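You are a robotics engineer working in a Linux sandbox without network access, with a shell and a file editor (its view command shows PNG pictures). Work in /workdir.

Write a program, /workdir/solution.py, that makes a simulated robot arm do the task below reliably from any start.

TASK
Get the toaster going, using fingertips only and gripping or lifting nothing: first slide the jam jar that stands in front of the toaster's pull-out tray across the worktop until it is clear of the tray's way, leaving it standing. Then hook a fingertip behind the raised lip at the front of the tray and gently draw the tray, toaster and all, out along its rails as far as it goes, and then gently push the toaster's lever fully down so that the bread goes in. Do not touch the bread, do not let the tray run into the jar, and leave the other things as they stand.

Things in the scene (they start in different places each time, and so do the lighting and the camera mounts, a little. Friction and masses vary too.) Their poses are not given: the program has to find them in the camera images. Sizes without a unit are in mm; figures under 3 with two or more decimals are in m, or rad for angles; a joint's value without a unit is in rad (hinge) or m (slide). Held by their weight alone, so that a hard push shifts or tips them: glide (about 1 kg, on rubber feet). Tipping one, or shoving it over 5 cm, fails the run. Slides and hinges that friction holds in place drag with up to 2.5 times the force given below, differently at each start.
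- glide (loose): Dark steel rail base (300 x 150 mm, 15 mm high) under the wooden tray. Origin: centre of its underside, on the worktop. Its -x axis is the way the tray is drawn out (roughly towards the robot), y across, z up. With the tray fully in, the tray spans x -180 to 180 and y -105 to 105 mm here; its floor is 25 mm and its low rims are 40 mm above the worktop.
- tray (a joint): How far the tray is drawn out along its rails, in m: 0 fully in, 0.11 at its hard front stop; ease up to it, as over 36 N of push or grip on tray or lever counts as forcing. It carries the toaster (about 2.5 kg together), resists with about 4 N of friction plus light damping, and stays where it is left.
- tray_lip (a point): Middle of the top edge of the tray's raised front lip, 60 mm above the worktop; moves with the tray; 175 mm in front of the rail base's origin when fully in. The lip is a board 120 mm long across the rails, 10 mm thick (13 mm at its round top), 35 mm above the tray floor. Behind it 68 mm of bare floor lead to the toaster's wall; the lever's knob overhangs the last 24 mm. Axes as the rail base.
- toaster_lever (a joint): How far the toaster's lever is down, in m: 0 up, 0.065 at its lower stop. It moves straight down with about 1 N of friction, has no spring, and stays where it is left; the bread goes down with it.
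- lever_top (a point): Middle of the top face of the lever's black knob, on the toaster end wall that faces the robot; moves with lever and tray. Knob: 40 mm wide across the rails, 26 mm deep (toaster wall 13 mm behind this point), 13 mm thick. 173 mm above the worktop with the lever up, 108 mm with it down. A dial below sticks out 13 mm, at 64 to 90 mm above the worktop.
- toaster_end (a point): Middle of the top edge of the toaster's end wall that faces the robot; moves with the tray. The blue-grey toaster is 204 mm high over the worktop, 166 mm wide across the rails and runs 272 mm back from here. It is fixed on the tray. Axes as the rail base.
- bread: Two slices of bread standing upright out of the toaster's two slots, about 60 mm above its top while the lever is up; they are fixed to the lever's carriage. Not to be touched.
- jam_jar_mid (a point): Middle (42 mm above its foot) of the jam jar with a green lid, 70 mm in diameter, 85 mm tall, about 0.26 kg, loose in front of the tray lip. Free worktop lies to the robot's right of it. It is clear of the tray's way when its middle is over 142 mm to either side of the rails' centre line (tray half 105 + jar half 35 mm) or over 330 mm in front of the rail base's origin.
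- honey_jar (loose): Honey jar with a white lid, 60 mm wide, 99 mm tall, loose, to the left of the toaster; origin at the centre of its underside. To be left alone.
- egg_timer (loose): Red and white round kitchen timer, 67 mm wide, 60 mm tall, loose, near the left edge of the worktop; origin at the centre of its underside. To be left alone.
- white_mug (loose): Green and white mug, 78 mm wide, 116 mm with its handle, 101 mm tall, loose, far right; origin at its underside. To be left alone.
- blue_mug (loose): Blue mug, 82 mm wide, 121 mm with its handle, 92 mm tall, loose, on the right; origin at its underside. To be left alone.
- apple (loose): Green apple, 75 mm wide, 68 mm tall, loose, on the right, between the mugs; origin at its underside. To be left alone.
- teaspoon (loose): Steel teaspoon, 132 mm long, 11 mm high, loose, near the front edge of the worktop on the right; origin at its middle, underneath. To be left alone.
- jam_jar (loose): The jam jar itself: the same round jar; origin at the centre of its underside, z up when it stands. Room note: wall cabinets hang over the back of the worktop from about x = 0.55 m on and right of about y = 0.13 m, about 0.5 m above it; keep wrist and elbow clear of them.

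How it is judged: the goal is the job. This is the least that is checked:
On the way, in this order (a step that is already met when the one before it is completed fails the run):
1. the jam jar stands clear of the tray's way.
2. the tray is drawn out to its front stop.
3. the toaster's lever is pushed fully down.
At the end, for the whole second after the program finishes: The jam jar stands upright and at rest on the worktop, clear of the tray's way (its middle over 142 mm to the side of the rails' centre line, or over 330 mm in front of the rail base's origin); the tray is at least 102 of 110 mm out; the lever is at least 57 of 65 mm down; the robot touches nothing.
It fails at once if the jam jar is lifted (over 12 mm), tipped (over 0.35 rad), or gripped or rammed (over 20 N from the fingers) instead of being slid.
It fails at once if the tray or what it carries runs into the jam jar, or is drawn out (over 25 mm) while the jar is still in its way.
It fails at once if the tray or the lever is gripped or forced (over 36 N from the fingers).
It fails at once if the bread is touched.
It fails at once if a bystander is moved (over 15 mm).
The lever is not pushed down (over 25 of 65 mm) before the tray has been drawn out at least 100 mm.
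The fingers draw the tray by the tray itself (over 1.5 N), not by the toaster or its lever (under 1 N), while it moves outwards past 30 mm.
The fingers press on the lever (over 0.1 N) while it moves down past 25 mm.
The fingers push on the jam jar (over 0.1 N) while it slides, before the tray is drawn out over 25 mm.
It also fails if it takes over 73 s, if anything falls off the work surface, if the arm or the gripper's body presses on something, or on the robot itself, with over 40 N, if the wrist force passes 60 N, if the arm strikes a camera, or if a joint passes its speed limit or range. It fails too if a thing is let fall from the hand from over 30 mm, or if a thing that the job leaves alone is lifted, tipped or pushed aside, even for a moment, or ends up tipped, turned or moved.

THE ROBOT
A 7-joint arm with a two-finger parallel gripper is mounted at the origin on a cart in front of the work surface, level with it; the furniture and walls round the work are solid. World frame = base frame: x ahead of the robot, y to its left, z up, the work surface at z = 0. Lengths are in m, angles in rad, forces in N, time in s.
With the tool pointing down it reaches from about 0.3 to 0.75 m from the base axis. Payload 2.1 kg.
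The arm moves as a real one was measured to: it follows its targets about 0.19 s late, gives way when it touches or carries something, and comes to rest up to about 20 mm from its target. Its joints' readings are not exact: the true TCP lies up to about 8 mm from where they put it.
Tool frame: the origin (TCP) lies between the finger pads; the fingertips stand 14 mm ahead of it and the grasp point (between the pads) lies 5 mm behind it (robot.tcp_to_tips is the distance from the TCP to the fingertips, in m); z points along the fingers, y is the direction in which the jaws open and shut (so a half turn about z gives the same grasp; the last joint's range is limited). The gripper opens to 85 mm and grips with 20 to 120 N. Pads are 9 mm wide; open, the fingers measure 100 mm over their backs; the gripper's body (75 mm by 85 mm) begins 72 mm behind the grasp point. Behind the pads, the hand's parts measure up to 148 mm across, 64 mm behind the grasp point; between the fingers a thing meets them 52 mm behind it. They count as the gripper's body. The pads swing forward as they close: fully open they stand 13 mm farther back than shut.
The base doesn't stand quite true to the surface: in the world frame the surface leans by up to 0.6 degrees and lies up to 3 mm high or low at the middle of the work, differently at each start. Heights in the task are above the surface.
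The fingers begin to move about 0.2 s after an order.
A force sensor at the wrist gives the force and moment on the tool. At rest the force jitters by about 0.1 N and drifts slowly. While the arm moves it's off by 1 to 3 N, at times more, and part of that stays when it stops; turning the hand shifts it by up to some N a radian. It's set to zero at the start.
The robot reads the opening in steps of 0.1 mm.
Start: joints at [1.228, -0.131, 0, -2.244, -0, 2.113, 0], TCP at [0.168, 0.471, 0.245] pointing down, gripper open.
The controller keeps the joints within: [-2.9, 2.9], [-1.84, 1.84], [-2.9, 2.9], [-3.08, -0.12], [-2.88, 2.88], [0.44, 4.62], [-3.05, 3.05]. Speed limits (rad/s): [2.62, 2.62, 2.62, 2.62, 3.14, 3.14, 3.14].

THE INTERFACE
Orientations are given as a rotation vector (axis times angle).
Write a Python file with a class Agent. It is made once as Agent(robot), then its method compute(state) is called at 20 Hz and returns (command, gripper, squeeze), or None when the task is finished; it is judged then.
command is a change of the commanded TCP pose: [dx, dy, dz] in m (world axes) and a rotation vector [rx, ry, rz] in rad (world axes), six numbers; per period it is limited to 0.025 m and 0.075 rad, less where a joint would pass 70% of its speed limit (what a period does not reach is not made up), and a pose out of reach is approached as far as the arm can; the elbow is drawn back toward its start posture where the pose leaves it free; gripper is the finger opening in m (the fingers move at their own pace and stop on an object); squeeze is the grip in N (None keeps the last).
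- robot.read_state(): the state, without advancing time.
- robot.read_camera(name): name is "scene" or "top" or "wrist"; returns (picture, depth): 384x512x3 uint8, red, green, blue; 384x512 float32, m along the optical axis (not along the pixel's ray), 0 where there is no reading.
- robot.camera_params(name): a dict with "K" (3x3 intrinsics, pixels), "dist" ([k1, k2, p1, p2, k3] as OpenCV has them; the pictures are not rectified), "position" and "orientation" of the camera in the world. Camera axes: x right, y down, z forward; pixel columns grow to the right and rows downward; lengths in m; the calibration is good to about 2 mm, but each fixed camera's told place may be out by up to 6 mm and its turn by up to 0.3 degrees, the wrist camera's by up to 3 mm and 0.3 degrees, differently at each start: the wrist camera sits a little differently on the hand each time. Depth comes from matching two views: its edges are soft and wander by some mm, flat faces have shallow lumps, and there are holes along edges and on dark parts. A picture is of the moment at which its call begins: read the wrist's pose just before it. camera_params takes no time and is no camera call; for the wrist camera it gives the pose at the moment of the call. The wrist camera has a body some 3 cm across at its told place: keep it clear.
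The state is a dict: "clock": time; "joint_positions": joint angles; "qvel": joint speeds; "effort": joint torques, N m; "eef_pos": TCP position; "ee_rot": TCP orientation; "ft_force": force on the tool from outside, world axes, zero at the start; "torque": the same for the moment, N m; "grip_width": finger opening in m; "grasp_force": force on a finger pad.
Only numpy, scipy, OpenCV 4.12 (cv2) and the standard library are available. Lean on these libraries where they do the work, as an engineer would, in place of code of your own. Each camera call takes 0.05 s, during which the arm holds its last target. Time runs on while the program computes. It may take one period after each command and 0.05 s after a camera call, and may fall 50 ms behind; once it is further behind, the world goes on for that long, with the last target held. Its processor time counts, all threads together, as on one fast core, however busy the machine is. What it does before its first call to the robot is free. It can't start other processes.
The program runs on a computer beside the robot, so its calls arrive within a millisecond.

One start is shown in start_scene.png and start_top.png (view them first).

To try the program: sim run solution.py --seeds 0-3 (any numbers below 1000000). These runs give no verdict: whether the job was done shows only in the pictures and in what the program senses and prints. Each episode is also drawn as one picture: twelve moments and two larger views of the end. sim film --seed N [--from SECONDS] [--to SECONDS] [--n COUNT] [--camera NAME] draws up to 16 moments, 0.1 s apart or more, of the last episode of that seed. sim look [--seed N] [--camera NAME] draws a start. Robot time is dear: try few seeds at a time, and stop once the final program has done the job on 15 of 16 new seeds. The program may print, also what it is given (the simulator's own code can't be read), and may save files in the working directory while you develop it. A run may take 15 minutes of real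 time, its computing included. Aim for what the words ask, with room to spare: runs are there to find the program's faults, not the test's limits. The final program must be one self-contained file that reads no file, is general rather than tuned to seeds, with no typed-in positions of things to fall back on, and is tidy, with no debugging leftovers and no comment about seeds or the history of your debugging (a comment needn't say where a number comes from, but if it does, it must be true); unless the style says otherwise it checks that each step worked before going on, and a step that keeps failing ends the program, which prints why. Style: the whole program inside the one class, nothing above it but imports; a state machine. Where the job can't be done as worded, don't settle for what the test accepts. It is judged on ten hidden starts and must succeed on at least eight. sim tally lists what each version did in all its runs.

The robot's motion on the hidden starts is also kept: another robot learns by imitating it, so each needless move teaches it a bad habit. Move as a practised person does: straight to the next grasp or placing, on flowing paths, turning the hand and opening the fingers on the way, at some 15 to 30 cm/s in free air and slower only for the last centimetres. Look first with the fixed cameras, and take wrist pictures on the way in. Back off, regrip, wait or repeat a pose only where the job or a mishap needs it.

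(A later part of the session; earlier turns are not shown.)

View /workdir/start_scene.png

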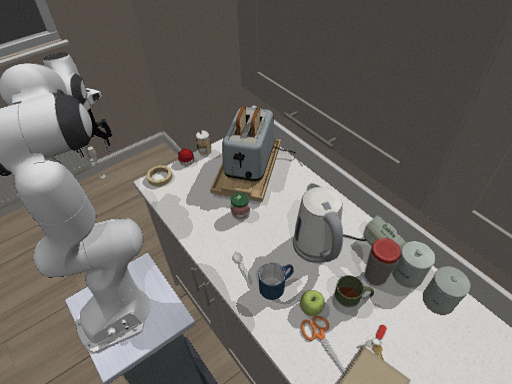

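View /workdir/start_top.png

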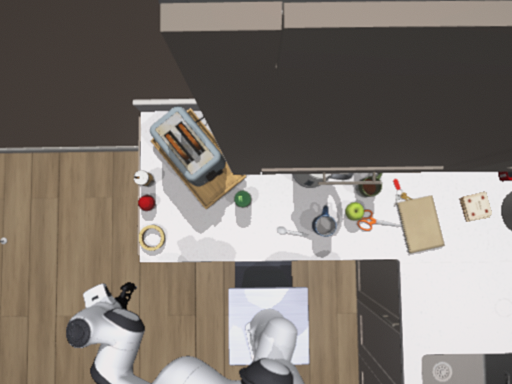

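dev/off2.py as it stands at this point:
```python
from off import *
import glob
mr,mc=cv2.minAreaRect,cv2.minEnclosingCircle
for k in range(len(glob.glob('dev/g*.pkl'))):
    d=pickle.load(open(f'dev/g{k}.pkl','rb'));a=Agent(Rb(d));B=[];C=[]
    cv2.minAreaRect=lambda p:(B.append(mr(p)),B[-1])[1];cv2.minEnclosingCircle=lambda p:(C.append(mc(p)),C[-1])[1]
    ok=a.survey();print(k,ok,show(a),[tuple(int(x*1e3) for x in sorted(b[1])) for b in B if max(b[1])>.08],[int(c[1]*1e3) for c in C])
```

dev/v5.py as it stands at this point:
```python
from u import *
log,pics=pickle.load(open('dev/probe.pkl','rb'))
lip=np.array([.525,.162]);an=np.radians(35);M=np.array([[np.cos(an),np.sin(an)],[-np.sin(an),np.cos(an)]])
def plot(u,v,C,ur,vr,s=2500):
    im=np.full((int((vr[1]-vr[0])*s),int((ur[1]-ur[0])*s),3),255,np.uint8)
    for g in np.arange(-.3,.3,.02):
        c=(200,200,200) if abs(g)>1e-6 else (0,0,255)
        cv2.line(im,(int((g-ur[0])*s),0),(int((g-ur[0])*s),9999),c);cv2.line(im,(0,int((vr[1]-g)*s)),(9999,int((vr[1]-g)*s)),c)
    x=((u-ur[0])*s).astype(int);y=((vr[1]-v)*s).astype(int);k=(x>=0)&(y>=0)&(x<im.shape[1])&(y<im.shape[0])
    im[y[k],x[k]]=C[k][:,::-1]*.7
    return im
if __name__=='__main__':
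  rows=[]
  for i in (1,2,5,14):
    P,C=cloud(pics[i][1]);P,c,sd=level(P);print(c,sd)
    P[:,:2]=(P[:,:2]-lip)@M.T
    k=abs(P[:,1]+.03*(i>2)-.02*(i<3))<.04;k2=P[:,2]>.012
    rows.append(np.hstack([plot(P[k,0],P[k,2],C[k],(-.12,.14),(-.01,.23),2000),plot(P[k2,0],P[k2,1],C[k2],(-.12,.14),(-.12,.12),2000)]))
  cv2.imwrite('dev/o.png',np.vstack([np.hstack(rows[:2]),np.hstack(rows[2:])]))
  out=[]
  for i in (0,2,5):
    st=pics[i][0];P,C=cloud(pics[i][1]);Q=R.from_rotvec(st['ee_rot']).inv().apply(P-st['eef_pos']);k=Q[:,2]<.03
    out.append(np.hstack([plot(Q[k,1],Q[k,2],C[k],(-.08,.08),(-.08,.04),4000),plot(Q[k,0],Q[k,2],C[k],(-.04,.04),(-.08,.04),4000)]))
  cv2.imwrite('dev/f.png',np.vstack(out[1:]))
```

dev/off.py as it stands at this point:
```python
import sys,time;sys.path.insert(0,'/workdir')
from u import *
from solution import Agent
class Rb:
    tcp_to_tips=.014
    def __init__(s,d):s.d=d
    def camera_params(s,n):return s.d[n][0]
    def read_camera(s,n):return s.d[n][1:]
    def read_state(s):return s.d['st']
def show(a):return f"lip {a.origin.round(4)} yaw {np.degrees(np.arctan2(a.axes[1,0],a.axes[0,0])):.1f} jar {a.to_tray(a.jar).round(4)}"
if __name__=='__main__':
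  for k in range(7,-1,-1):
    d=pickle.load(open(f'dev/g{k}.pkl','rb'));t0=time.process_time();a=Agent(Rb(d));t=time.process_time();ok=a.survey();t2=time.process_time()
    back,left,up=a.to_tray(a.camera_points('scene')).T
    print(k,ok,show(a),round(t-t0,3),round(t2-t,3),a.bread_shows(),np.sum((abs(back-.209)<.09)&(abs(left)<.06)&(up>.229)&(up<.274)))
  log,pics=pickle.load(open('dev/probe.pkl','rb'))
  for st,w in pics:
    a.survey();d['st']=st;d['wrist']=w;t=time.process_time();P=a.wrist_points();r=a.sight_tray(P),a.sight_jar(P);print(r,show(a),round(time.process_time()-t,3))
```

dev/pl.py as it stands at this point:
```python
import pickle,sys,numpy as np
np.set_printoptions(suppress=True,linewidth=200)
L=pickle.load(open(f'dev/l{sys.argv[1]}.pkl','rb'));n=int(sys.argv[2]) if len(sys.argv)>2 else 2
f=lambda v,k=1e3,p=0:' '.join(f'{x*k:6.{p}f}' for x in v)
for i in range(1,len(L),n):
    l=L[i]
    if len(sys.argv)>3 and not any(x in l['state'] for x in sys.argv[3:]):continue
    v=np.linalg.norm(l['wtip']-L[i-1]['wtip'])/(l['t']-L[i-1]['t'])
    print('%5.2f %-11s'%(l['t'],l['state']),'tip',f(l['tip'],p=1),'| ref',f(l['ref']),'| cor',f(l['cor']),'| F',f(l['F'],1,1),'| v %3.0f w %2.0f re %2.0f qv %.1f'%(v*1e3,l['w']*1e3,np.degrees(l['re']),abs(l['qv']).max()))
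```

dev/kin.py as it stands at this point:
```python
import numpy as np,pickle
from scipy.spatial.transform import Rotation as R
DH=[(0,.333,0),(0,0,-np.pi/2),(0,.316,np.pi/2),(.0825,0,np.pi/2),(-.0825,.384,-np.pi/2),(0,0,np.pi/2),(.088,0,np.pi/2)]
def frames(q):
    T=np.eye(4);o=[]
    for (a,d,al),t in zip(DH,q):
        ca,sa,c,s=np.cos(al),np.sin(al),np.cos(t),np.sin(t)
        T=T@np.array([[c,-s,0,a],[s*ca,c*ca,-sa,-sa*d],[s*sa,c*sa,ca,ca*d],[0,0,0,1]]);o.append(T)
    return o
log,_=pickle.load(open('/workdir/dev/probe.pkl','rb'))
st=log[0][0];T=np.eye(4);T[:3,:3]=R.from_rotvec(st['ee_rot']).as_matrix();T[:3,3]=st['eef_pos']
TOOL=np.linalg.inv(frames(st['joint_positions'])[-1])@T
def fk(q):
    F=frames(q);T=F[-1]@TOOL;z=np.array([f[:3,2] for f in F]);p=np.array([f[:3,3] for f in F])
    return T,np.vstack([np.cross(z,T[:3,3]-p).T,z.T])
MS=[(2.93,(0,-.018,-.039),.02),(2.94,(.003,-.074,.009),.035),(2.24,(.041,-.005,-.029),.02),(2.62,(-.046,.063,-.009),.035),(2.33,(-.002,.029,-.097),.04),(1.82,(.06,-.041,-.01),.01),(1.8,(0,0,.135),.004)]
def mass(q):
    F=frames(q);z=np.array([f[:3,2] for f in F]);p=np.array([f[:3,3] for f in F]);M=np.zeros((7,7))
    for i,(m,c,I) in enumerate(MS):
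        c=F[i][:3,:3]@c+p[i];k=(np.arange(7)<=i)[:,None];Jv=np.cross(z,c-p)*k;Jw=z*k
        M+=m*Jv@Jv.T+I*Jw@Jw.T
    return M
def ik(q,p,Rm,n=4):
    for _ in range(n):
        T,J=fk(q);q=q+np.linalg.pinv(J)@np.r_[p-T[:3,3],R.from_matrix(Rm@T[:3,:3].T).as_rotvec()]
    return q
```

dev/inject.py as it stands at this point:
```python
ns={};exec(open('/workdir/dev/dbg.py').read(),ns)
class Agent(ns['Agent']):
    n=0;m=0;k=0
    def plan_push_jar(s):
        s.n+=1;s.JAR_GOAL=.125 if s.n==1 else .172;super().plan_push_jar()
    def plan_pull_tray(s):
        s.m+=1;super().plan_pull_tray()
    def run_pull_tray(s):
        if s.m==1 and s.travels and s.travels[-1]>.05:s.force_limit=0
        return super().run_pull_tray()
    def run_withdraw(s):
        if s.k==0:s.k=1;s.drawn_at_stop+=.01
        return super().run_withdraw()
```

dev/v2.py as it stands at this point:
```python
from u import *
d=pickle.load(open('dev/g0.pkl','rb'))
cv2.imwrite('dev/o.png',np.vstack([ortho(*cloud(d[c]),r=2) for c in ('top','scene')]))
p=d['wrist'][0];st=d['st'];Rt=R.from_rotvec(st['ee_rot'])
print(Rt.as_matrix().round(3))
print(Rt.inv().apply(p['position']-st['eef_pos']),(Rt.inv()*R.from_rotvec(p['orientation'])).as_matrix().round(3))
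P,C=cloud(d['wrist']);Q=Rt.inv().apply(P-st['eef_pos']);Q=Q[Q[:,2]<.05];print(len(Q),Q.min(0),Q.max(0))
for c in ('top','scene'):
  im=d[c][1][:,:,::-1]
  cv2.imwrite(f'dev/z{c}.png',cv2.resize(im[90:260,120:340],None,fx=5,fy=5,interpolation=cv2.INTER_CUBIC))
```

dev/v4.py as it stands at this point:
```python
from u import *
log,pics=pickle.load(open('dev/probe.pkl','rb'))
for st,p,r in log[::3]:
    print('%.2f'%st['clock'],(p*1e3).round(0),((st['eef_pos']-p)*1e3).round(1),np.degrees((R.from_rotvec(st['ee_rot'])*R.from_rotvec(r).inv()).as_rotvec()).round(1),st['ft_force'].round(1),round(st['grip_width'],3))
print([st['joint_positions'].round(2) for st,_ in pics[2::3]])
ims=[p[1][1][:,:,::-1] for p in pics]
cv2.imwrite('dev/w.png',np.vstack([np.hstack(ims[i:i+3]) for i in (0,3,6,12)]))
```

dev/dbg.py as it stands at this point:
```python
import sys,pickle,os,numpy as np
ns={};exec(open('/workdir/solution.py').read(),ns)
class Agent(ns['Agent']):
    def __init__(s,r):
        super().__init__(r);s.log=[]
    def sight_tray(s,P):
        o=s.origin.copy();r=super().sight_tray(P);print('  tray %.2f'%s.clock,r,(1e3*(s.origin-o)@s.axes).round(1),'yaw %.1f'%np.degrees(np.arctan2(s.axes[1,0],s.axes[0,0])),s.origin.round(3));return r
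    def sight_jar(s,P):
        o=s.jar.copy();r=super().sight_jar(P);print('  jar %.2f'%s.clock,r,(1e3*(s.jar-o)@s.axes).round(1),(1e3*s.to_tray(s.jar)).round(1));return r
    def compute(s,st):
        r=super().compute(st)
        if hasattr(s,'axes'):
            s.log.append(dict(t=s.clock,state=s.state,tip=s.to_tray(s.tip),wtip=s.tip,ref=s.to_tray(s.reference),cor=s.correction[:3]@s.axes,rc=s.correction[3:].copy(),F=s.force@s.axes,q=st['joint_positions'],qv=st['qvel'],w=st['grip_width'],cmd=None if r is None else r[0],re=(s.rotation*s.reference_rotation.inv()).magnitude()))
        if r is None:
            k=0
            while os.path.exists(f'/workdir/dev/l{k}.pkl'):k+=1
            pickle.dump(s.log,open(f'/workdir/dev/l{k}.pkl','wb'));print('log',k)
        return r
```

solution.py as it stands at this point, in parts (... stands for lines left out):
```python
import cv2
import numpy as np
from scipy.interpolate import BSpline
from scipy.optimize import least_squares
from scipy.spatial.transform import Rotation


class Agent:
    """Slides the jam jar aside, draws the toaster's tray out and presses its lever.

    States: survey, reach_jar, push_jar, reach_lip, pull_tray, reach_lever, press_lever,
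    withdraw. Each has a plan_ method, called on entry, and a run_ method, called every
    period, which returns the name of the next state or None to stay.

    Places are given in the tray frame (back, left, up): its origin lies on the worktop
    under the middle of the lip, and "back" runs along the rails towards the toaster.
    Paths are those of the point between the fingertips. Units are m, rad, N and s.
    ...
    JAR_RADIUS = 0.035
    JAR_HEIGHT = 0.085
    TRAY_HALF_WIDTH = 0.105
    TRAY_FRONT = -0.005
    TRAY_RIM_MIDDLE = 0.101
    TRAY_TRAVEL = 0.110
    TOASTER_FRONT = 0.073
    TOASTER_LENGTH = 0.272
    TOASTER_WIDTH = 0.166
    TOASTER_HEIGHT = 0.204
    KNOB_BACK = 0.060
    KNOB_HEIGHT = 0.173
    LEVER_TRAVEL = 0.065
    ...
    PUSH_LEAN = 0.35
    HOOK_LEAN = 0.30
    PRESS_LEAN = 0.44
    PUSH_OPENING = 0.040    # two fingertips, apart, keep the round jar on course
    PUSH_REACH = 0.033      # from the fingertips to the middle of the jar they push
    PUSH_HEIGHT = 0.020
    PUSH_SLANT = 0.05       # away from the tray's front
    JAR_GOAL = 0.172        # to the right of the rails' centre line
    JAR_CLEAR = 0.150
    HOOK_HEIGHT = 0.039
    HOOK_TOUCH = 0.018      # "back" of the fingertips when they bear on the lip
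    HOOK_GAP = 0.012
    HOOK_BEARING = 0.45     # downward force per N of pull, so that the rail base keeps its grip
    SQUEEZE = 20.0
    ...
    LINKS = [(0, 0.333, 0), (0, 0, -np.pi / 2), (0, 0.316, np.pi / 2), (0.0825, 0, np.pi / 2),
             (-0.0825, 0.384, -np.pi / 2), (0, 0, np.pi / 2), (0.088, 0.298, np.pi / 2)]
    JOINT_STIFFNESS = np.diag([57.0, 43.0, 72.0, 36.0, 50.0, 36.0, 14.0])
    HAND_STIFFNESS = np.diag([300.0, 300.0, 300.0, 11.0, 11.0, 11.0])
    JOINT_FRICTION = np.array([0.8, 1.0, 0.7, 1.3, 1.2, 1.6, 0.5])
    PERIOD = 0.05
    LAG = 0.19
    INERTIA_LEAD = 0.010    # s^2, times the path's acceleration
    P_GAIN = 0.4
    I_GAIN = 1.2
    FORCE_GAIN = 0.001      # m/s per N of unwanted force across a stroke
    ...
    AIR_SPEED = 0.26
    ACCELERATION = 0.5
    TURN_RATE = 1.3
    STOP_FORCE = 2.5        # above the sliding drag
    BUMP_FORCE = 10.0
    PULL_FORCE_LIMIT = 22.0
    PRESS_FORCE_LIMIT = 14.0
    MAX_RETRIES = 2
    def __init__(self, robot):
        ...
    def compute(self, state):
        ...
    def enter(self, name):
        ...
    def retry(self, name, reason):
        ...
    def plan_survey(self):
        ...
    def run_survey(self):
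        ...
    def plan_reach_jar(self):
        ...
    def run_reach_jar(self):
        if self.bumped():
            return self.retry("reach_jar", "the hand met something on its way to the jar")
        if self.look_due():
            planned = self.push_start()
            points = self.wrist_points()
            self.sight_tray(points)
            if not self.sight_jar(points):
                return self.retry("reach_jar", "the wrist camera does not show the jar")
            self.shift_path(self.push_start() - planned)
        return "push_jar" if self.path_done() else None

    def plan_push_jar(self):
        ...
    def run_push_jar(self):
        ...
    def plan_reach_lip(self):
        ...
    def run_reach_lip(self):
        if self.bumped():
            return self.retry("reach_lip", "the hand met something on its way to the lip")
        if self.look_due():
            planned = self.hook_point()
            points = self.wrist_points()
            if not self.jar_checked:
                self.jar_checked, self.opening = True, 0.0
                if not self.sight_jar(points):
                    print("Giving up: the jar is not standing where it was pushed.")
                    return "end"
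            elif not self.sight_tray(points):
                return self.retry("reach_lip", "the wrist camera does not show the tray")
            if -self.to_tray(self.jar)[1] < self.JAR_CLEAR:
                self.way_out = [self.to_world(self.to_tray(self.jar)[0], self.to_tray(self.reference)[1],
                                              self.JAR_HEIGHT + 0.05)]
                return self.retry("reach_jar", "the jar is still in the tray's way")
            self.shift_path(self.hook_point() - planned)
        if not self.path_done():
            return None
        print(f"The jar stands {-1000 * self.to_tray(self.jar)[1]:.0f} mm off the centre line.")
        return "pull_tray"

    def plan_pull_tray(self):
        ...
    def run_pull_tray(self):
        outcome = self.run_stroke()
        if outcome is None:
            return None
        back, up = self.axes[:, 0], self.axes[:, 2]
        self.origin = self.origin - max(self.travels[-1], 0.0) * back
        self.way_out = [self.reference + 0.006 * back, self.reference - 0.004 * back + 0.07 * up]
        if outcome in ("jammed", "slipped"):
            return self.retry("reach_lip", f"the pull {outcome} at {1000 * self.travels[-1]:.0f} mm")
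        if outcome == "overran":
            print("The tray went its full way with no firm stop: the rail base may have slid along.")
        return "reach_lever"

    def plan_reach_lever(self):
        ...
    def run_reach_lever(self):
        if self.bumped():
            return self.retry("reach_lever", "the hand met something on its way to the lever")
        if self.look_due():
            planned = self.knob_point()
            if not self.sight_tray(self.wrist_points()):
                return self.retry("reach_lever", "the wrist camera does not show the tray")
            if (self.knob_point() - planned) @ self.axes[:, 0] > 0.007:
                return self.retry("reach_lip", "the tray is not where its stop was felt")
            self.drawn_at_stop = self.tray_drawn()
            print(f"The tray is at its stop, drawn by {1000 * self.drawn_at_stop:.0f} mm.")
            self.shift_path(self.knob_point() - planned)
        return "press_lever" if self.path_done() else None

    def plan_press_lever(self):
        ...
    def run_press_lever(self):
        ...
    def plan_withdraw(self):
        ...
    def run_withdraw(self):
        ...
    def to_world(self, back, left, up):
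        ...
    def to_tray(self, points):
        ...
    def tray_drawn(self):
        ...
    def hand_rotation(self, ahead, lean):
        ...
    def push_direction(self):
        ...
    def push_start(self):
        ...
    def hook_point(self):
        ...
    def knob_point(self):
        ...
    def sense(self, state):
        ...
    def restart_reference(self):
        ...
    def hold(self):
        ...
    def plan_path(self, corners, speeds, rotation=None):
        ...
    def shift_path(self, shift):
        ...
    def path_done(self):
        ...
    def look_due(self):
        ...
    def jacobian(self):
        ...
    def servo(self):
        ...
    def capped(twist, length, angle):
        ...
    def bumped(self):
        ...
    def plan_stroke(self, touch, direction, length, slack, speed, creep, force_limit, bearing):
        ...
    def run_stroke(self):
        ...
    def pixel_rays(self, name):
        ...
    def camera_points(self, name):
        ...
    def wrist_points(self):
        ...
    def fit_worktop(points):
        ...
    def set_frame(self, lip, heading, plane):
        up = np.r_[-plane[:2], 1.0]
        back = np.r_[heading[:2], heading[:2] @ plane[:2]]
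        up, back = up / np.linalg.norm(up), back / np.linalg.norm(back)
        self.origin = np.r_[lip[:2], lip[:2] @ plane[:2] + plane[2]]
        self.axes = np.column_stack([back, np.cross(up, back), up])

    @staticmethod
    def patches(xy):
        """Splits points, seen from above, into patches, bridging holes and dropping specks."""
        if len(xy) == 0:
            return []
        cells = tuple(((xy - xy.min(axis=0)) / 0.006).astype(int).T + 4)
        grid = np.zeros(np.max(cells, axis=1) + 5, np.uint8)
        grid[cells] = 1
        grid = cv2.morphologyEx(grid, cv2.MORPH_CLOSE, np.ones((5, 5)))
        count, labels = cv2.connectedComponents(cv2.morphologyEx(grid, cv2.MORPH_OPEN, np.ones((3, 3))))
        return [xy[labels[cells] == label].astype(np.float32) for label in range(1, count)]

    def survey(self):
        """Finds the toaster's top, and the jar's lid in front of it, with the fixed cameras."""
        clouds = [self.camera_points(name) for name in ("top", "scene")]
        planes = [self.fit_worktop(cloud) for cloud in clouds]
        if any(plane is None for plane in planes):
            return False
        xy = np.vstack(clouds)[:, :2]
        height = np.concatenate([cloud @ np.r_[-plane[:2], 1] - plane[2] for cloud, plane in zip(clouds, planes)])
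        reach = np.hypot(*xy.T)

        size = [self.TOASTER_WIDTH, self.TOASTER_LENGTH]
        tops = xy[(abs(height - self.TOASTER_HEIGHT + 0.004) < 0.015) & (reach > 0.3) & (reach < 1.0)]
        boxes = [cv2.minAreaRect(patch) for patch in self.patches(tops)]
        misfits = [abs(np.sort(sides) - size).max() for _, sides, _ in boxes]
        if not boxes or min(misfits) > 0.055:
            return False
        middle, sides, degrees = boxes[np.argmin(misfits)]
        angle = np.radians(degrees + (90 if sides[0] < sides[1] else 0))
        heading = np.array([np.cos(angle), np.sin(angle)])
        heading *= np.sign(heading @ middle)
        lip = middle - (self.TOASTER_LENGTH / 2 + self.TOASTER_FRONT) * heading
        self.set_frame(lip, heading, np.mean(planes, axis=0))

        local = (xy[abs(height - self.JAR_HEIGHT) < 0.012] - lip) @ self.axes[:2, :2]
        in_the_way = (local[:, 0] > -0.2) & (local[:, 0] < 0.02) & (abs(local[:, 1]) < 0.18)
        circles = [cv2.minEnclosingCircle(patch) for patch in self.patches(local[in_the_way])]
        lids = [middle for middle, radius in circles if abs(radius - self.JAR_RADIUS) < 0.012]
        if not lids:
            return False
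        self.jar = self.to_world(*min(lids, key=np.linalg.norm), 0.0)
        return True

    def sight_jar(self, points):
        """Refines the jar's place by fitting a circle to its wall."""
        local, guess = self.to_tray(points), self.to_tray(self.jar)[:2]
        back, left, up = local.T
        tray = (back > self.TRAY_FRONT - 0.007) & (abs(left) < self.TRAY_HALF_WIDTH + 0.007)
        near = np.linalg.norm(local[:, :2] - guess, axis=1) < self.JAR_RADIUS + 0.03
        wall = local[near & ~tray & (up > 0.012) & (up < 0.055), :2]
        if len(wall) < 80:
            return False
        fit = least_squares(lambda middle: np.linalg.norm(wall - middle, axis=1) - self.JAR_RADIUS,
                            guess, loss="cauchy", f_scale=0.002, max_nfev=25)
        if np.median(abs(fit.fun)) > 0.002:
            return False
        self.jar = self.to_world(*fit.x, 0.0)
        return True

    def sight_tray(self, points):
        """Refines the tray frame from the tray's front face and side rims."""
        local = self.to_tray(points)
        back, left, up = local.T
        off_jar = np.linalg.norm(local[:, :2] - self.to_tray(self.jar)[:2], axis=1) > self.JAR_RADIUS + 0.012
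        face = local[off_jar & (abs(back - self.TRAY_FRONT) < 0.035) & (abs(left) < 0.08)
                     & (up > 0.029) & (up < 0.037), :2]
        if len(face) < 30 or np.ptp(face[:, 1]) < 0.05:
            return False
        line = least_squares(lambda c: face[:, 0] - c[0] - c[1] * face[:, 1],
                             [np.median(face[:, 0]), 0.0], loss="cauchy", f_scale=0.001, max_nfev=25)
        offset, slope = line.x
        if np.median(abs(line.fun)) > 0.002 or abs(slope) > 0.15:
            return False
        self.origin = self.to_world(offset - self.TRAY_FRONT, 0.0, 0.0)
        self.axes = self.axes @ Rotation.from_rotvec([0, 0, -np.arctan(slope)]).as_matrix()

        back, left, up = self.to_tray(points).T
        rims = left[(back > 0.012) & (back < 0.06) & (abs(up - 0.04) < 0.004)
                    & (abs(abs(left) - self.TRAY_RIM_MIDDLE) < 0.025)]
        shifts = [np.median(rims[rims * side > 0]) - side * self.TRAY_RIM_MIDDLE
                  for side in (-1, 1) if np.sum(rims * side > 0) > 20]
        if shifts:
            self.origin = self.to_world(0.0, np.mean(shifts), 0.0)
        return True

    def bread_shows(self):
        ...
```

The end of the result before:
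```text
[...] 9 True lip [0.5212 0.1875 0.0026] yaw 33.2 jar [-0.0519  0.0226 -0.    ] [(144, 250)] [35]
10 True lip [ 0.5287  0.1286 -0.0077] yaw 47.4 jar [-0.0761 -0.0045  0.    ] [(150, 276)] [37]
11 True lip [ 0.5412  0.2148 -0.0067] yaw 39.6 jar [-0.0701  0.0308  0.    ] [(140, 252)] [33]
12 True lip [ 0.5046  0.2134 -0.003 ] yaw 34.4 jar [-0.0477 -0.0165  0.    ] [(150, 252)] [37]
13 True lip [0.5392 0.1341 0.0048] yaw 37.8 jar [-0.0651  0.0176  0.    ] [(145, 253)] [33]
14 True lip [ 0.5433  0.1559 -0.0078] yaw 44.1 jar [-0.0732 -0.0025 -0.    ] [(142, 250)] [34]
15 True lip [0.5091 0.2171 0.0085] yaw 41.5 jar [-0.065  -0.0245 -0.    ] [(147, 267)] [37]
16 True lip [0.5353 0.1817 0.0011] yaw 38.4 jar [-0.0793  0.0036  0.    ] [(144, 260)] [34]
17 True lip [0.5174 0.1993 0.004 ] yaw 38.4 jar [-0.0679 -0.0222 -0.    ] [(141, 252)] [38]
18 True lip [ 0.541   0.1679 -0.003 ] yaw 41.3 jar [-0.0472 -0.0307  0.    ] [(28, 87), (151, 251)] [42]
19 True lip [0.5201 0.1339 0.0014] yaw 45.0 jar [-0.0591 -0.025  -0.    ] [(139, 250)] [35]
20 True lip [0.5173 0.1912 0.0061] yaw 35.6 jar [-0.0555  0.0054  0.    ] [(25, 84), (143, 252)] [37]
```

```bash
cd /workdir; python3 - <<'E'
s=open('solution.py').read()
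def rep(a,b):
    global s
    assert s.count(a)==1,a
    s=s.replace(a,b)
rep('def patches(xy):','def patches(xy, bridge=1):')
rep('''into patches, bridging holes and dropping specks."""''','''into patches; closes holes under `bridge` cells, drops specks."""''')
rep('np.ones((5, 5)))','np.ones((bridge, bridge)))')
rep('self.patches(tops)','self.patches(tops, bridge=5)')
open('solution.py','w').write(s)
E
python3 dev/off2.py | sed 's/lip.*0\. *\]//' | tr '\n' ';'; echo; sim run solution.py --seeds 300-303
```

```text
0 True  [(143, 255)] [36];1 True  [(138, 251)] [34];2 True  [(141, 254)] [31];3 True  [(150, 248)] [33];4 True  [(146, 252)] [34];5 True  [(145, 257)] [33];6 True  [(145, 253)] [31];7 True  [(146, 256)] [32];8 True  [(144, 260)] [34];9 True  [(144, 250)] [30];10 True  [(150, 276)] [37];11 True  [(140, 252)] [32];12 True  [(150, 252)] [33];13 True  [(145, 253)] [31];14 True  [(142, 250)] [34];15 True  [(147, 267)] [37];16 True  [(144, 260)] [34];17 True  [(141, 252)] [38];18 True  [(28, 87), (151, 251)] [35];19 True  [(139, 250)] [35];20 True  [(25, 84), (143, 252)] [33];
seed 300: ran (16.45 s)
  peaks (forces smoothed over 0.04 s; joint_speed as a share of its limit): {'wrist_N': 11.26, 'joint_speed': 0.61}
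  printed:
    The jar stands 163 mm off the centre line.
    The tray is at its stop, drawn by 107 mm.
    The lever is at its stop, 66 mm down.
    The bread is in; the tray is still drawn by 107 mm.
seed 301: ran (16.8 s, 0.05 s of it while the program computed)
  peaks (forces smoothed over 0.04 s; joint_speed as a share of its limit): {'wrist_N': 11.06, 'joint_speed': 0.59}
  printed:
    The jar stands 166 mm off the centre line.
    The tray is at its stop, drawn by 108 mm.
    The lever is at its stop, 65 mm down.
    The bread is in; the tray is still drawn by 109 mm.
seed 302: ran (4.95 s, 0.05 s of it while the program computed)
  peaks (forces smoothed over 0.04 s; joint_speed as a share of its limit): {'wrist_N': 2.24, 'joint_speed': 0.41}
  printed:
    Trying again: the wrist camera does not show the jar.
    Trying again: the wrist camera does not show the jar.
    Giving up: the wrist camera does not show the jar.
seed 303: ran (16.25 s)
  peaks (forces smoothed over 0.04 s; joint_speed as a share of its limit): {'wrist_N': 10.83, 'joint_speed': 0.64}
  printed:
    The jar stands 161 mm off the centre line.
    The tray is at its stop, drawn by 109 mm.
    The lever is at its stop, 65 mm down.
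    The bread is in; the tray is still drawn by 109 mm.
seed 300 drawn, picture: /workdir/pics/film_36_300.png
seed 301 drawn, picture: /workdir/pics/film_36_301.png
seed 302 drawn, picture: /workdir/pics/film_36_302.png
seed 303 drawn, picture: /workdir/pics/film_36_303.png
4 run
```

```bash
cd /workdir; cat > dev/cap.py <<'E'
import pickle
ns={};exec(open('/workdir/dev/dbg.py').read(),ns)
class Agent(ns['Agent']):
    caps=[]
    def wrist_points(s):
        s.pre=(s.origin.copy(),s.axes.copy(),s.jar.copy());s.P=super().wrist_points();return s.P
    def sight_jar(s,P):
        s.caps.append((s.pre,s.origin.copy(),s.axes.copy(),s.jar.copy(),P));pickle.dump(s.caps,open('/workdir/dev/cap.pkl','wb'))
        return super().sight_jar(P)
E
sim run dev/cap.py --seeds 302; cat > dev/v7.py <<'E'
from v5 import *
rows=[]
for pre,o,ax,j,P in pickle.load(open('dev/cap.pkl','rb'))[:3]:
    Q=(P-o)@ax;g=(j-o)@ax;print(g,(pre[0]-o)@ax);k=(Q[:,2]>.012)&(Q[:,2]<.055);C=np.zeros((len(Q),3),np.uint8)
    im=plot(Q[k,0],Q[k,1],C[k],(-.14,.06),(-.1,.14),3000);cv2.circle(im,(int((g[0]+.14)*3000),int((.14-g[1])*3000)),105,(0,200,0));rows.append(im)
cv2.imwrite('dev/o.png',np.hstack(rows))
E
python3 dev/v7.py
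```

View /workdir/dev/o.png

View /workdir/pics/film_36_302.png

```text
seed 302: ran (4.9 s)
  peaks (forces smoothed over 0.04 s; joint_speed as a share of its limit): {'wrist_N': 2.24, 'joint_speed': 0.42}
  printed:
      tray 1.85 True [14.2  0.3 -0. ] yaw 36.3 [0.515 0.173 0.003]
      jar 1.85 True [36.9 64.3  6.7] [-37.6  89.2   0. ]
      tray 2.35 False [0. 0. 0.] yaw 36.3 [0.515 0.173 0.003]
      jar 2.35 False [0. 0. 0.] [-37.6  89.2   0.4]
    Trying again: the wrist camera does not show the jar.
      tray 3.00 False [0. 0. 0.] yaw 36.3 [0.515 0.173 0.003]
      jar 3.00 False [0. 0. 0.] [-37.6  89.2   0.4]
    Trying again: the wrist camera does not show the jar.
      tray 3.55 False [0. 0. 0.] yaw 36.3 [0.515 0.173 0.003]
      jar 3.55 False [0. 0. 0.] [-37.6  89.2   0.3]
    Giving up: the wrist camera does not show the jar.
    log 6
seed 302 drawn, picture: /workdir/pics/film_37_302.png
1 run
[-0.07449869  0.02487643 -0.00667459] [-0.01429721 -0.00027215 -0.00728243]
[-0.03755759  0.0891797   0.00044761] [ 3.91795386e-06 -7.69650156e-07  2.03810956e-04]
[-0.03755898  0.08917969  0.00043649] [-1.41703522e-06  3.17674105e-07 -7.27850337e-05]
```

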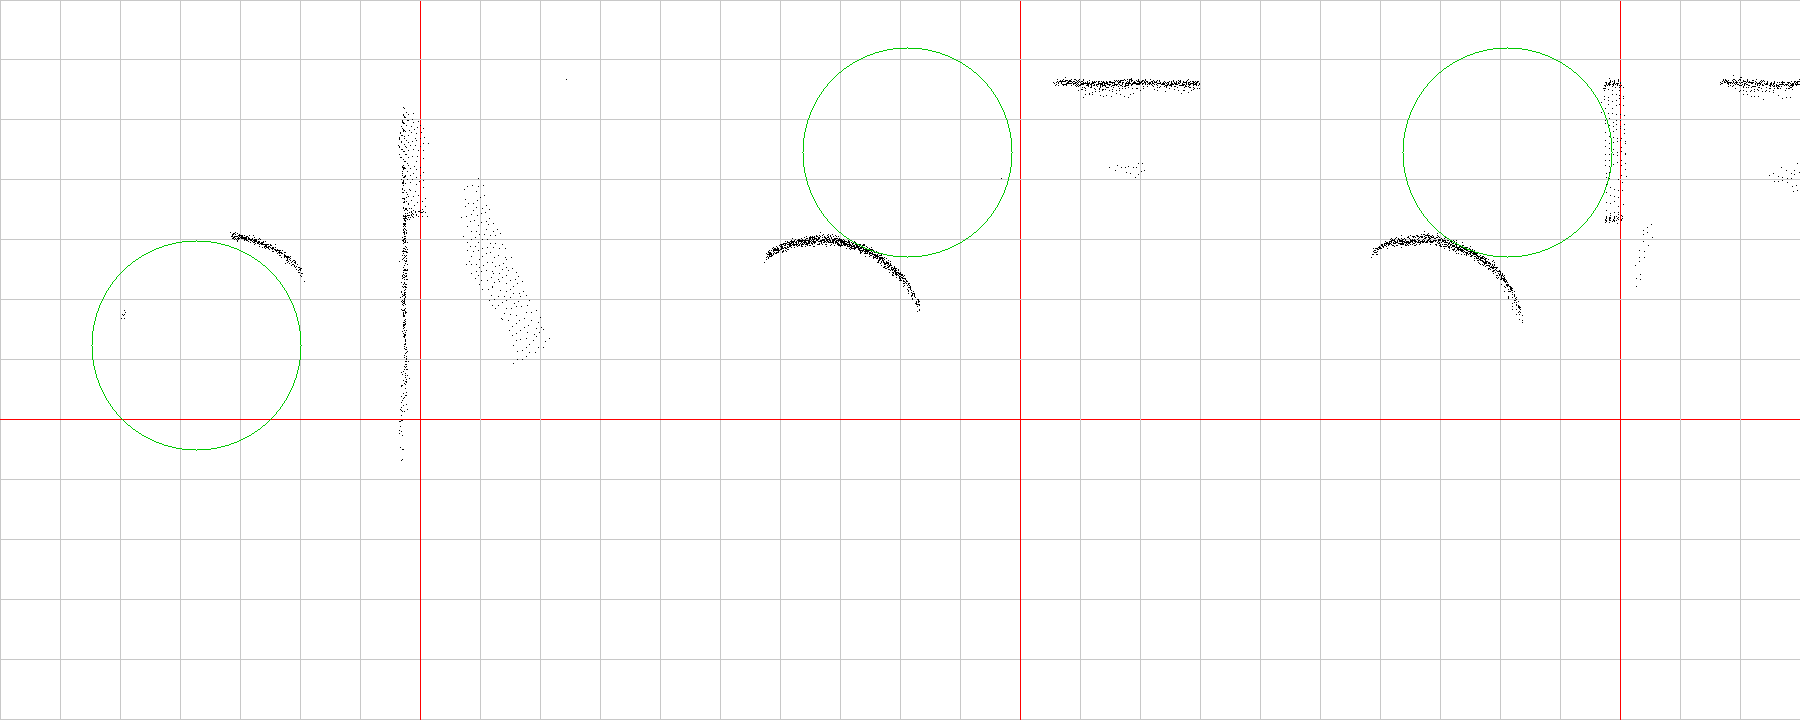

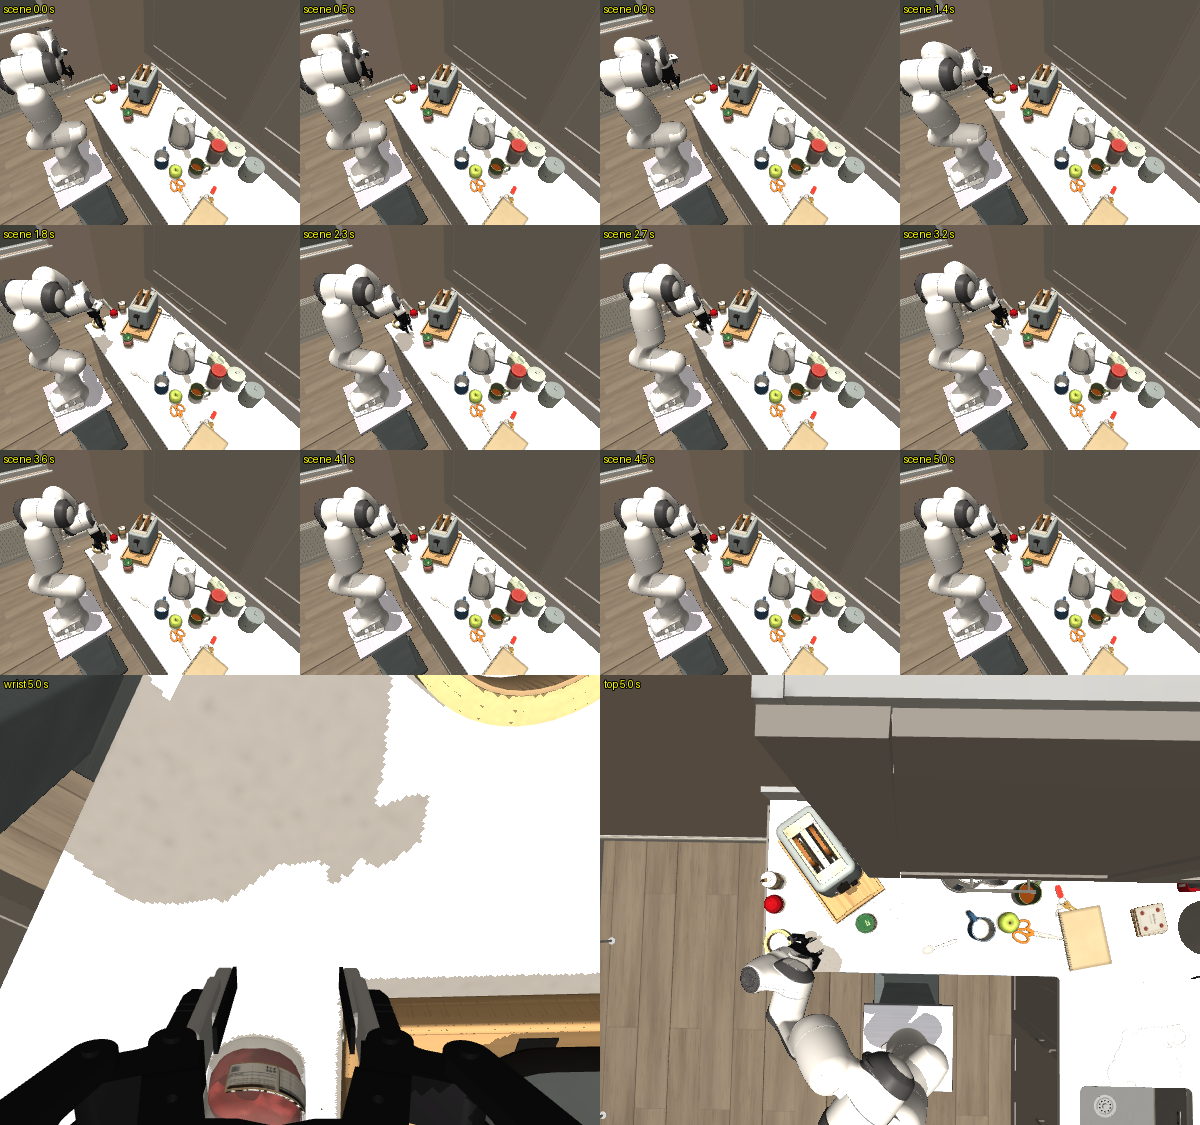

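```bash
cd /workdir; python3 - <<'E'
s=open('solution.py').read()
def rep(a,b):
    global s
    assert s.count(a)==1,a
    s=s.replace(a,b)
rep('''        """Refines the jar's place by fitting a circle to its wall."""''','''        """Refines the jar's place by fitting a circle to its wall.

        A short arc also fits a circle on its wrong side, so the fit is kept near the guess.
        """''')
rep('''                            guess, loss="cauchy", f_scale=0.002, max_nfev=25)
        if np.median(abs(fit.fun)) > 0.002:''','''                            guess, bounds=(guess - 0.028, guess + 0.028), loss="soft_l1", f_scale=0.001,
                            max_nfev=30)
        if np.median(abs(fit.fun)) > 0.002 or abs(fit.x - guess).max() > 0.027:''')
rep('''            if not self.sight_jar(points):
                return self.retry("reach_jar", "the wrist''','''            if not self.sight_jar(points) and not self.looks:
                return self.retry("reach_jar", "the wrist''')
open('solution.py','w').write(s)
E
cat > dev/off3.py <<'E'
from off import *
g=np.random.default_rng(0);d=pickle.load(open('dev/g0.pkl','rb'));a=Agent(Rb(d));cases=[]
for pre,o,ax,j,P in pickle.load(open('dev/cap.pkl','rb')):cases.append((o,ax,o+ax@[-.0665,.026,0],P))
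a.survey();log,pics=pickle.load(open('dev/probe.pkl','rb'))
for st,w in pics[1:6]:
    d['st']=st;d['wrist']=w;P=a.wrist_points();a.sight_tray(P);a.sight_jar(P);cases.append((a.origin.copy(),a.axes.copy(),a.jar.copy(),P))
for o,ax,j,P in cases:
    E=[];T=[];t=time.process_time()
    for i in range(100):
        a.origin,a.axes,a.jar=o.copy(),ax.copy(),j+np.r_[g.uniform(-.015,.015,2),0]
        if a.sight_jar(P):E.append((a.jar-j)@ax)
    t=time.process_time()-t
    for i in range(100):
        a.origin,a.axes,a.jar=o+ax@[g.uniform(-.022,.01),g.uniform(-.014,.014),0],ax@R.from_rotvec([0,0,g.uniform(-.06,.06)]).as_matrix(),j+np.r_[g.uniform(-.012,.012,2),0]
        if a.sight_tray(P):T.append((a.origin-o)@ax)
    print('jar',len(E),(1e3*abs(np.array(E)).max(0)).round(1),'ms',round(t*10,1),'tray',len(T),(1e3*np.percentile(abs(np.array(T)),[50,100],axis=0)).round(1).tolist() if T else '')
E
OMP_NUM_THREADS=1 OPENBLAS_NUM_THREADS=1 python3 dev/off3.py
```

```text
jar 100 [0.9 0.3 0. ] ms 3.6 tray 100 [[0.1, 6.3, 0.0], [0.4, 13.6, 0.0]]
jar 100 [0.1 1.1 0. ] ms 4.4 tray 0 
jar 100 [0.  0.9 0. ] ms 4.3 tray 0 
jar 100 [0.3 1.  0. ] ms 3.7 tray 0 
jar 100 [0. 0. 0.] ms 3.6 tray 100 [[0.0, 0.0, 0.0], [0.2, 0.1, 0.0]]
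jar 100 [0. 0. 0.] ms 3.9 tray 96 [[0.1, 0.1, 0.0], [1.5, 0.6, 0.0]]
jar 100 [0. 0. 0.] ms 3.7 tray 100 [[0.1, 0.0, 0.0], [0.2, 0.2, 0.0]]
jar 100 [0. 0. 0.] ms 3.4 tray 100 [[0.0, 0.0, 0.0], [0.1, 0.1, 0.0]]
jar 100 [0. 0. 0.] ms 3.6 tray 100 [[0.1, 0.0, 0.0], [0.2, 0.1, 0.0]]
```

```bash
cd /workdir; python3 - <<'E'
s=open('solution.py').read()
def rep(a,b):
    global s
    assert s.count(a)==1,a
    s=s.replace(a,b)
rep('''        """Refines the tray frame from the tray's front face and side rims."""
''','''        """Refines the tray frame from what shows of the tray; True if its front face does."""
        front_seen = self.sight_front(points)
        self.sight_rims(points)
        return front_seen

    def sight_front(self, points):
        """Sets the frame's heading and its place along the rails from the tray's front face."""
''')
rep('''.as_matrix()

        back, left, up = self.to_tray(points).T
        rims''','''.as_matrix()
        return True

    def sight_rims(self, points):
        """Centres the frame between the tray's side rims, or beside the one that shows."""
        back, left, up = self.to_tray(points).T
        rims''')
rep('''np.mean(shifts), 0.0)
        return True
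''','''np.mean(shifts), 0.0)
''')
open('solution.py','w').write(s)
E
OMP_NUM_THREADS=1 OPENBLAS_NUM_THREADS=1 python3 dev/off3.py | cut -c1-90;  sim run dev/dbg.py --seeds 302
```

```text
jar 100 [0.9 0.3 0. ] ms 3.4 tray 100 [[0.1, 6.3, 0.0], [0.4, 13.6, 0.0]]
jar 100 [0.1 1.1 0. ] ms 4.1 tray 0 
jar 100 [0.  0.9 0. ] ms 3.8 tray 0 
jar 100 [0.3 1.  0. ] ms 3.8 tray 0 
jar 100 [0. 0. 0.] ms 3.9 tray 100 [[0.0, 0.0, 0.0], [0.2, 0.1, 0.0]]
jar 100 [0. 0. 0.] ms 4.0 tray 96 [[0.1, 0.1, 0.0], [1.5, 0.6, 0.0]]
jar 100 [0. 0. 0.] ms 3.9 tray 100 [[0.1, 0.0, 0.0], [0.2, 0.2, 0.0]]
jar 100 [0. 0. 0.] ms 3.4 tray 100 [[0.0, 0.0, 0.0], [0.1, 0.1, 0.0]]
jar 100 [0. 0. 0.] ms 3.4 tray 100 [[0.1, 0.0, 0.0], [0.2, 0.1, 0.0]]
seed 302: ran (17.15 s)
  peaks (forces smoothed over 0.04 s; joint_speed as a share of its limit): {'wrist_N': 14.03, 'joint_speed': 0.65}
  printed:
      tray 1.85 True [14.2  0.3 -0. ] yaw 36.3 [0.515 0.173 0.003]
      jar 1.85 True [8.9 1.4 6.7] [-65.6  26.3  -0. ]
      tray 2.35 False [ 0.   9.6 -0. ] yaw 36.3 [0.509 0.181 0.003]
      jar 2.35 True [-1.  -1.7 -0.1] [-66.6  15.    0. ]
      jar 5.80 True [1.1 4.4 0.1] [ -74.8 -167.6   -0. ]
      tray 6.95 True [-0.4 -2.2  0. ] yaw 36.4 [0.51  0.179 0.003]
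    The jar stands 165 mm off the centre line.
      tray 11.60 True [-1.2  0.5 -0. ] yaw 36.3 [0.42  0.113 0.003]
    The tray is at its stop, drawn by 112 mm.
    The lever is at its stop, 66 mm down.
      tray 15.70 True [-0.1 -0.2  0. ] yaw 36.5 [0.42  0.113 0.003]
    The bread is in; the tray is still drawn by 112 mm.
    log 7
seed 302 drawn, picture: /workdir/pics/film_38_302.png
1 run
```

```bash
cd /workdir; python3 dev/pl.py 7 1 pull | awk 'NR%3==0||$1>10'; python3 dev/pl.py 7 1 lever | head -8; cat > dev/clr.py <<'E'
from kin import *
import sys
# clearance of a coarse hand model to lip, knob and toaster, in the tray frame (mm)
for k in sys.argv[1:]:
    L=pickle.load(open(f'dev/l{k}.pkl','rb'));res={}
    for l in L:
        T=fk(l['q'])[0];zt=T[:3,2];lean=np.arccos(-zt[2]);b,_,u=l['tip']*1e3;s,c=np.sin(lean),np.cos(lean)
        prof=np.array([(0,4.5),(25,7),(55,8),(62,14),(90,18),(91,38),(160,38)]);d=np.arange(0,160,2.);w=np.interp(d,*prof.T)
        front=np.c_[b-d*s+w*c,u+d*c+w*s];rear=np.c_[b-d*s-w*c,u+d*c-w*s]
        box=lambda P,x,z0,z1:np.hypot(np.maximum(x-P[:,0],0),np.maximum(np.maximum(z0-P[:,1],P[:,1]-z1),0)).min()
        def put(n,v):res[n]=min(res.get(n,999),round(float(v),1))
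        if l['state']=='reach_lip' and b>-20:put('lip on way in',np.linalg.norm(rear-[0,53.5],axis=1).min()-6.5)
        if (l['state'] in('reach_lip','pull_tray') and b>10) or (l['state']=='reach_lever' and u<178):put('knob',box(front,47,160,173))
        if l['state'] in('reach_lever','press_lever','withdraw'):put('wall',box(front,73,30,204))
    print(k,res)
E
python3 dev/clr.py 3 4 7
```

```text
 7.95 pull_tray   tip   28.3    1.9   40.8 | ref     27     -0     39 | cor     -6     -2      5 | F    0.4    0.6   -0.2 | v  22 w  0 re  0 qv 0.1
 8.10 pull_tray   tip   27.8    1.3   40.0 | ref     20     -0     39 | cor     -2     -2      4 | F    0.5   -0.1   -0.0 | v   7 w  0 re  0 qv 0.2
 8.25 pull_tray   tip   23.8   -0.2   37.8 | ref     13     -0     39 | cor     -2     -2      6 | F   -0.1    0.3    0.2 | v  42 w  0 re  0 qv 0.1
 8.40 pull_tray   tip   18.9   -1.0   36.0 | ref      5     -0     39 | cor     -6     -2      2 | F    3.9   -0.1   -1.7 | v  17 w  0 re  0 qv 0.1
 8.55 pull_tray   tip   18.3   -0.4   37.5 | ref     -6     -0     39 | cor     -2     -2     -8 | F    8.8   -1.3   -4.6 | v   9 w  0 re  1 qv 0.3
 8.70 pull_tray   tip   16.9   -0.5   37.3 | ref    -17     -0     39 | cor     -3     -2     -9 | F    9.1    0.3    1.2 | v  14 w  0 re  2 qv 0.2
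 8.85 pull_tray   tip   14.7   -0.5   37.2 | ref    -29     -0     39 | cor     -3     -2    -11 | F   10.1    0.5    2.8 | v  21 w  0 re  2 qv 0.1
 9.00 pull_tray   tip    8.2   -0.5   37.1 | ref    -40     -0     39 | cor     -3     -2    -11 | F   10.3    0.5    3.5 | v  53 w  0 re  2 qv 0.2
 9.15 pull_tray   tip   -1.4   -0.4   37.1 | ref    -51     -0     39 | cor     -3     -2    -11 | F   10.5    0.7    4.1 | v  67 w  0 re  2 qv 0.2
 9.30 pull_tray   tip  -12.7   -0.3   37.2 | ref    -62     -0     39 | cor     -3     -1     -9 | F    9.4    0.3    3.4 | v  77 w  0 re  1 qv 0.2
 9.45 pull_tray   tip  -24.6   -0.2   37.3 | ref    -74     -0     39 | cor     -3     -1    -10 | F   10.4    0.2    2.1 | v  82 w  0 re  1 qv 0.3
 9.60 pull_tray   tip  -36.8   -0.2   37.3 | ref    -85     -0     39 | cor     -3     -1    -10 | F   10.6    0.1    3.4 | v  79 w  0 re  1 qv 0.4
 9.75 pull_tray   tip  -48.3   -0.2   37.3 | ref    -96     -0     39 | cor     -3     -1     -9 | F   10.1   -0.1    2.7 | v  76 w  0 re  1 qv 0.4
 9.90 pull_tray   tip  -59.7   -0.2   37.4 | ref   -106     -0     39 | cor     -1     -0    -10 | F   10.8    0.7    3.1 | v  78 w  0 re  1 qv 0.5
10.05 pull_tray   tip  -70.0   -0.5   37.5 | ref   -110     -0     39 | cor     -1      0     -6 | F    8.4    1.4    3.9 | v  61 w -0 re  1 qv 0.2
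10.10 pull_tray   tip  -72.8   -0.4   37.5 | ref   -111     -0     39 | cor     -3      1     -7 | F    8.9    1.2    1.9 | v  55 w -0 re  0 qv 0.1
10.15 pull_tray   tip  -75.2   -0.3   37.6 | ref   -112     -0     39 | cor     -3      1     -8 | F    9.6    0.2    0.3 | v  49 w  0 re  0 qv 0.1
10.20 pull_tray   tip  -77.6   -0.3   37.6 | ref   -113     -0     39 | cor     -3      1     -9 | F   10.0    0.5   -0.2 | v  47 w  0 re  0 qv 0.2
10.25 pull_tray   tip  -79.9   -0.4   37.6 | ref   -114     -0     39 | cor     -3      1     -8 | F    9.6    1.2    1.8 | v  47 w  0 re  0 qv 0.3
10.30 pull_tray   tip  -82.1   -0.4   37.5 | ref   -115     -0     39 | cor     -3      1     -7 | F    9.1    1.3    2.7 | v  43 w -0 re  0 qv 0.3
10.35 pull_tray   tip  -83.9   -0.4   37.5 | ref   -116     -0     39 | cor     -3      1     -7 | F    8.9    1.2    2.4 | v  36 w -0 re  0 qv 0.3
10.40 pull_tray   tip  -85.3   -0.4   37.5 | ref   -117     -0     39 | cor     -3      2     -7 | F    8.9    1.5    2.2 | v  30 w -0 re  0 qv 0.2
10.45 pull_tray   tip  -86.6   -0.3   37.6 | ref   -118     -0     39 | cor     -3      2     -8 | F    9.6    1.3    1.7 | v  26 w -0 re  0 qv 0.2
10.50 pull_tray   tip  -87.9   -0.3   37.6 | ref   -119     -0     39 | cor     -3      2     -8 | F    9.9    1.5    1.8 | v  25 w  0 re  0 qv 0.1
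10.55 pull_tray   tip  -89.0   -0.3   37.6 | ref   -120     -0     39 | cor     -3      2     -8 | F    9.8    1.3    1.4 | v  24 w  0 re  0 qv 0.1
10.60 pull_tray   tip  -90.2   -0.3   37.6 | ref   -121     -0     39 | cor     -3      2     -8 | F    9.4    1.5    2.0 | v  23 w  0 re  0 qv 0.2
10.65 pull_tray   tip  -91.2   -0.3   37.6 | ref   -122     -0     39 | cor     -3      2     -8 | F    9.3    0.5    2.2 | v  20 w  0 re  0 qv 0.2
10.70 pull_tray   tip  -92.1   -0.3   37.6 | ref   -123     -0     39 | cor     -3      2    -11 | F   11.9    1.0    0.8 | v  18 w  0 re  0 qv 0.2
10.75 pull_tray   tip  -92.3   -0.3   37.8 | ref   -124     -0     39 | cor     -3      2    -13 | F   12.7   -0.2   -1.9 | v   6 w  0 re  0 qv 0.1
10.80 reach_lever tip   18.0   -0.2   37.7 | ref     19     -0     38 | cor    -29      2    -10 | F   14.0   -0.4   -0.9 | v   6 w  0 re  0 qv 0.2
10.85 reach_lever tip   17.5    0.0   37.6 | ref     20     -0     39 | cor    -23      3     -7 | F   13.8   -0.7    1.2 | v  11 w  0 re  0 qv 0.4
10.90 reach_lever tip   17.3    0.1   37.6 | ref     21     -0     42 | cor    -19      3     -3 | F   12.4   -0.2    0.8 | v   5 w  0 re  0 qv 0.2
10.95 reach_lever tip   17.4   -0.1   37.7 | ref     21     -0     46 | cor    -15      4      1 | F    9.8    0.4    1.4 | v   5 w  0 re  0 qv 0.1
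11.00 reach_lever tip   17.6    0.0   37.7 | ref     21     -0     51 | cor    -10      4      5 | F    6.2    0.1    2.1 | v   4 w  0 re  1 qv 0.5
11.05 reach_lever tip   17.9    0.1   37.8 | ref     21     -0     58 | cor     -6      4      9 | F    1.7   -0.2    0.4 | v   6 w  0 re  1 qv 1.0
11.10 reach_lever tip   17.8    0.1   38.2 | ref     20     -0     65 | cor     -5      3     11 | F    1.0    0.1   -1.4 | v   7 w  0 re  2 qv 1.1
11.15 reach_lever tip   17.8   -0.0   39.6 | ref     19     -0     74 | cor     -5      3     11 | F   -0.1   -0.0   -1.0 | v  28 w  0 re  3 qv 1.1
3 {'lip on way in': 9.6, 'knob': 16.2, 'wall': 9.9}
4 {'lip on way in': 9.4, 'knob': 14.3, 'wall': 9.3}
7 {'lip on way in': 9.6, 'knob': 13.6, 'wall': 9.0}
Exception ignored on flushing sys.stdout:
BrokenPipeError: [Errno 32] Broken pipe
```

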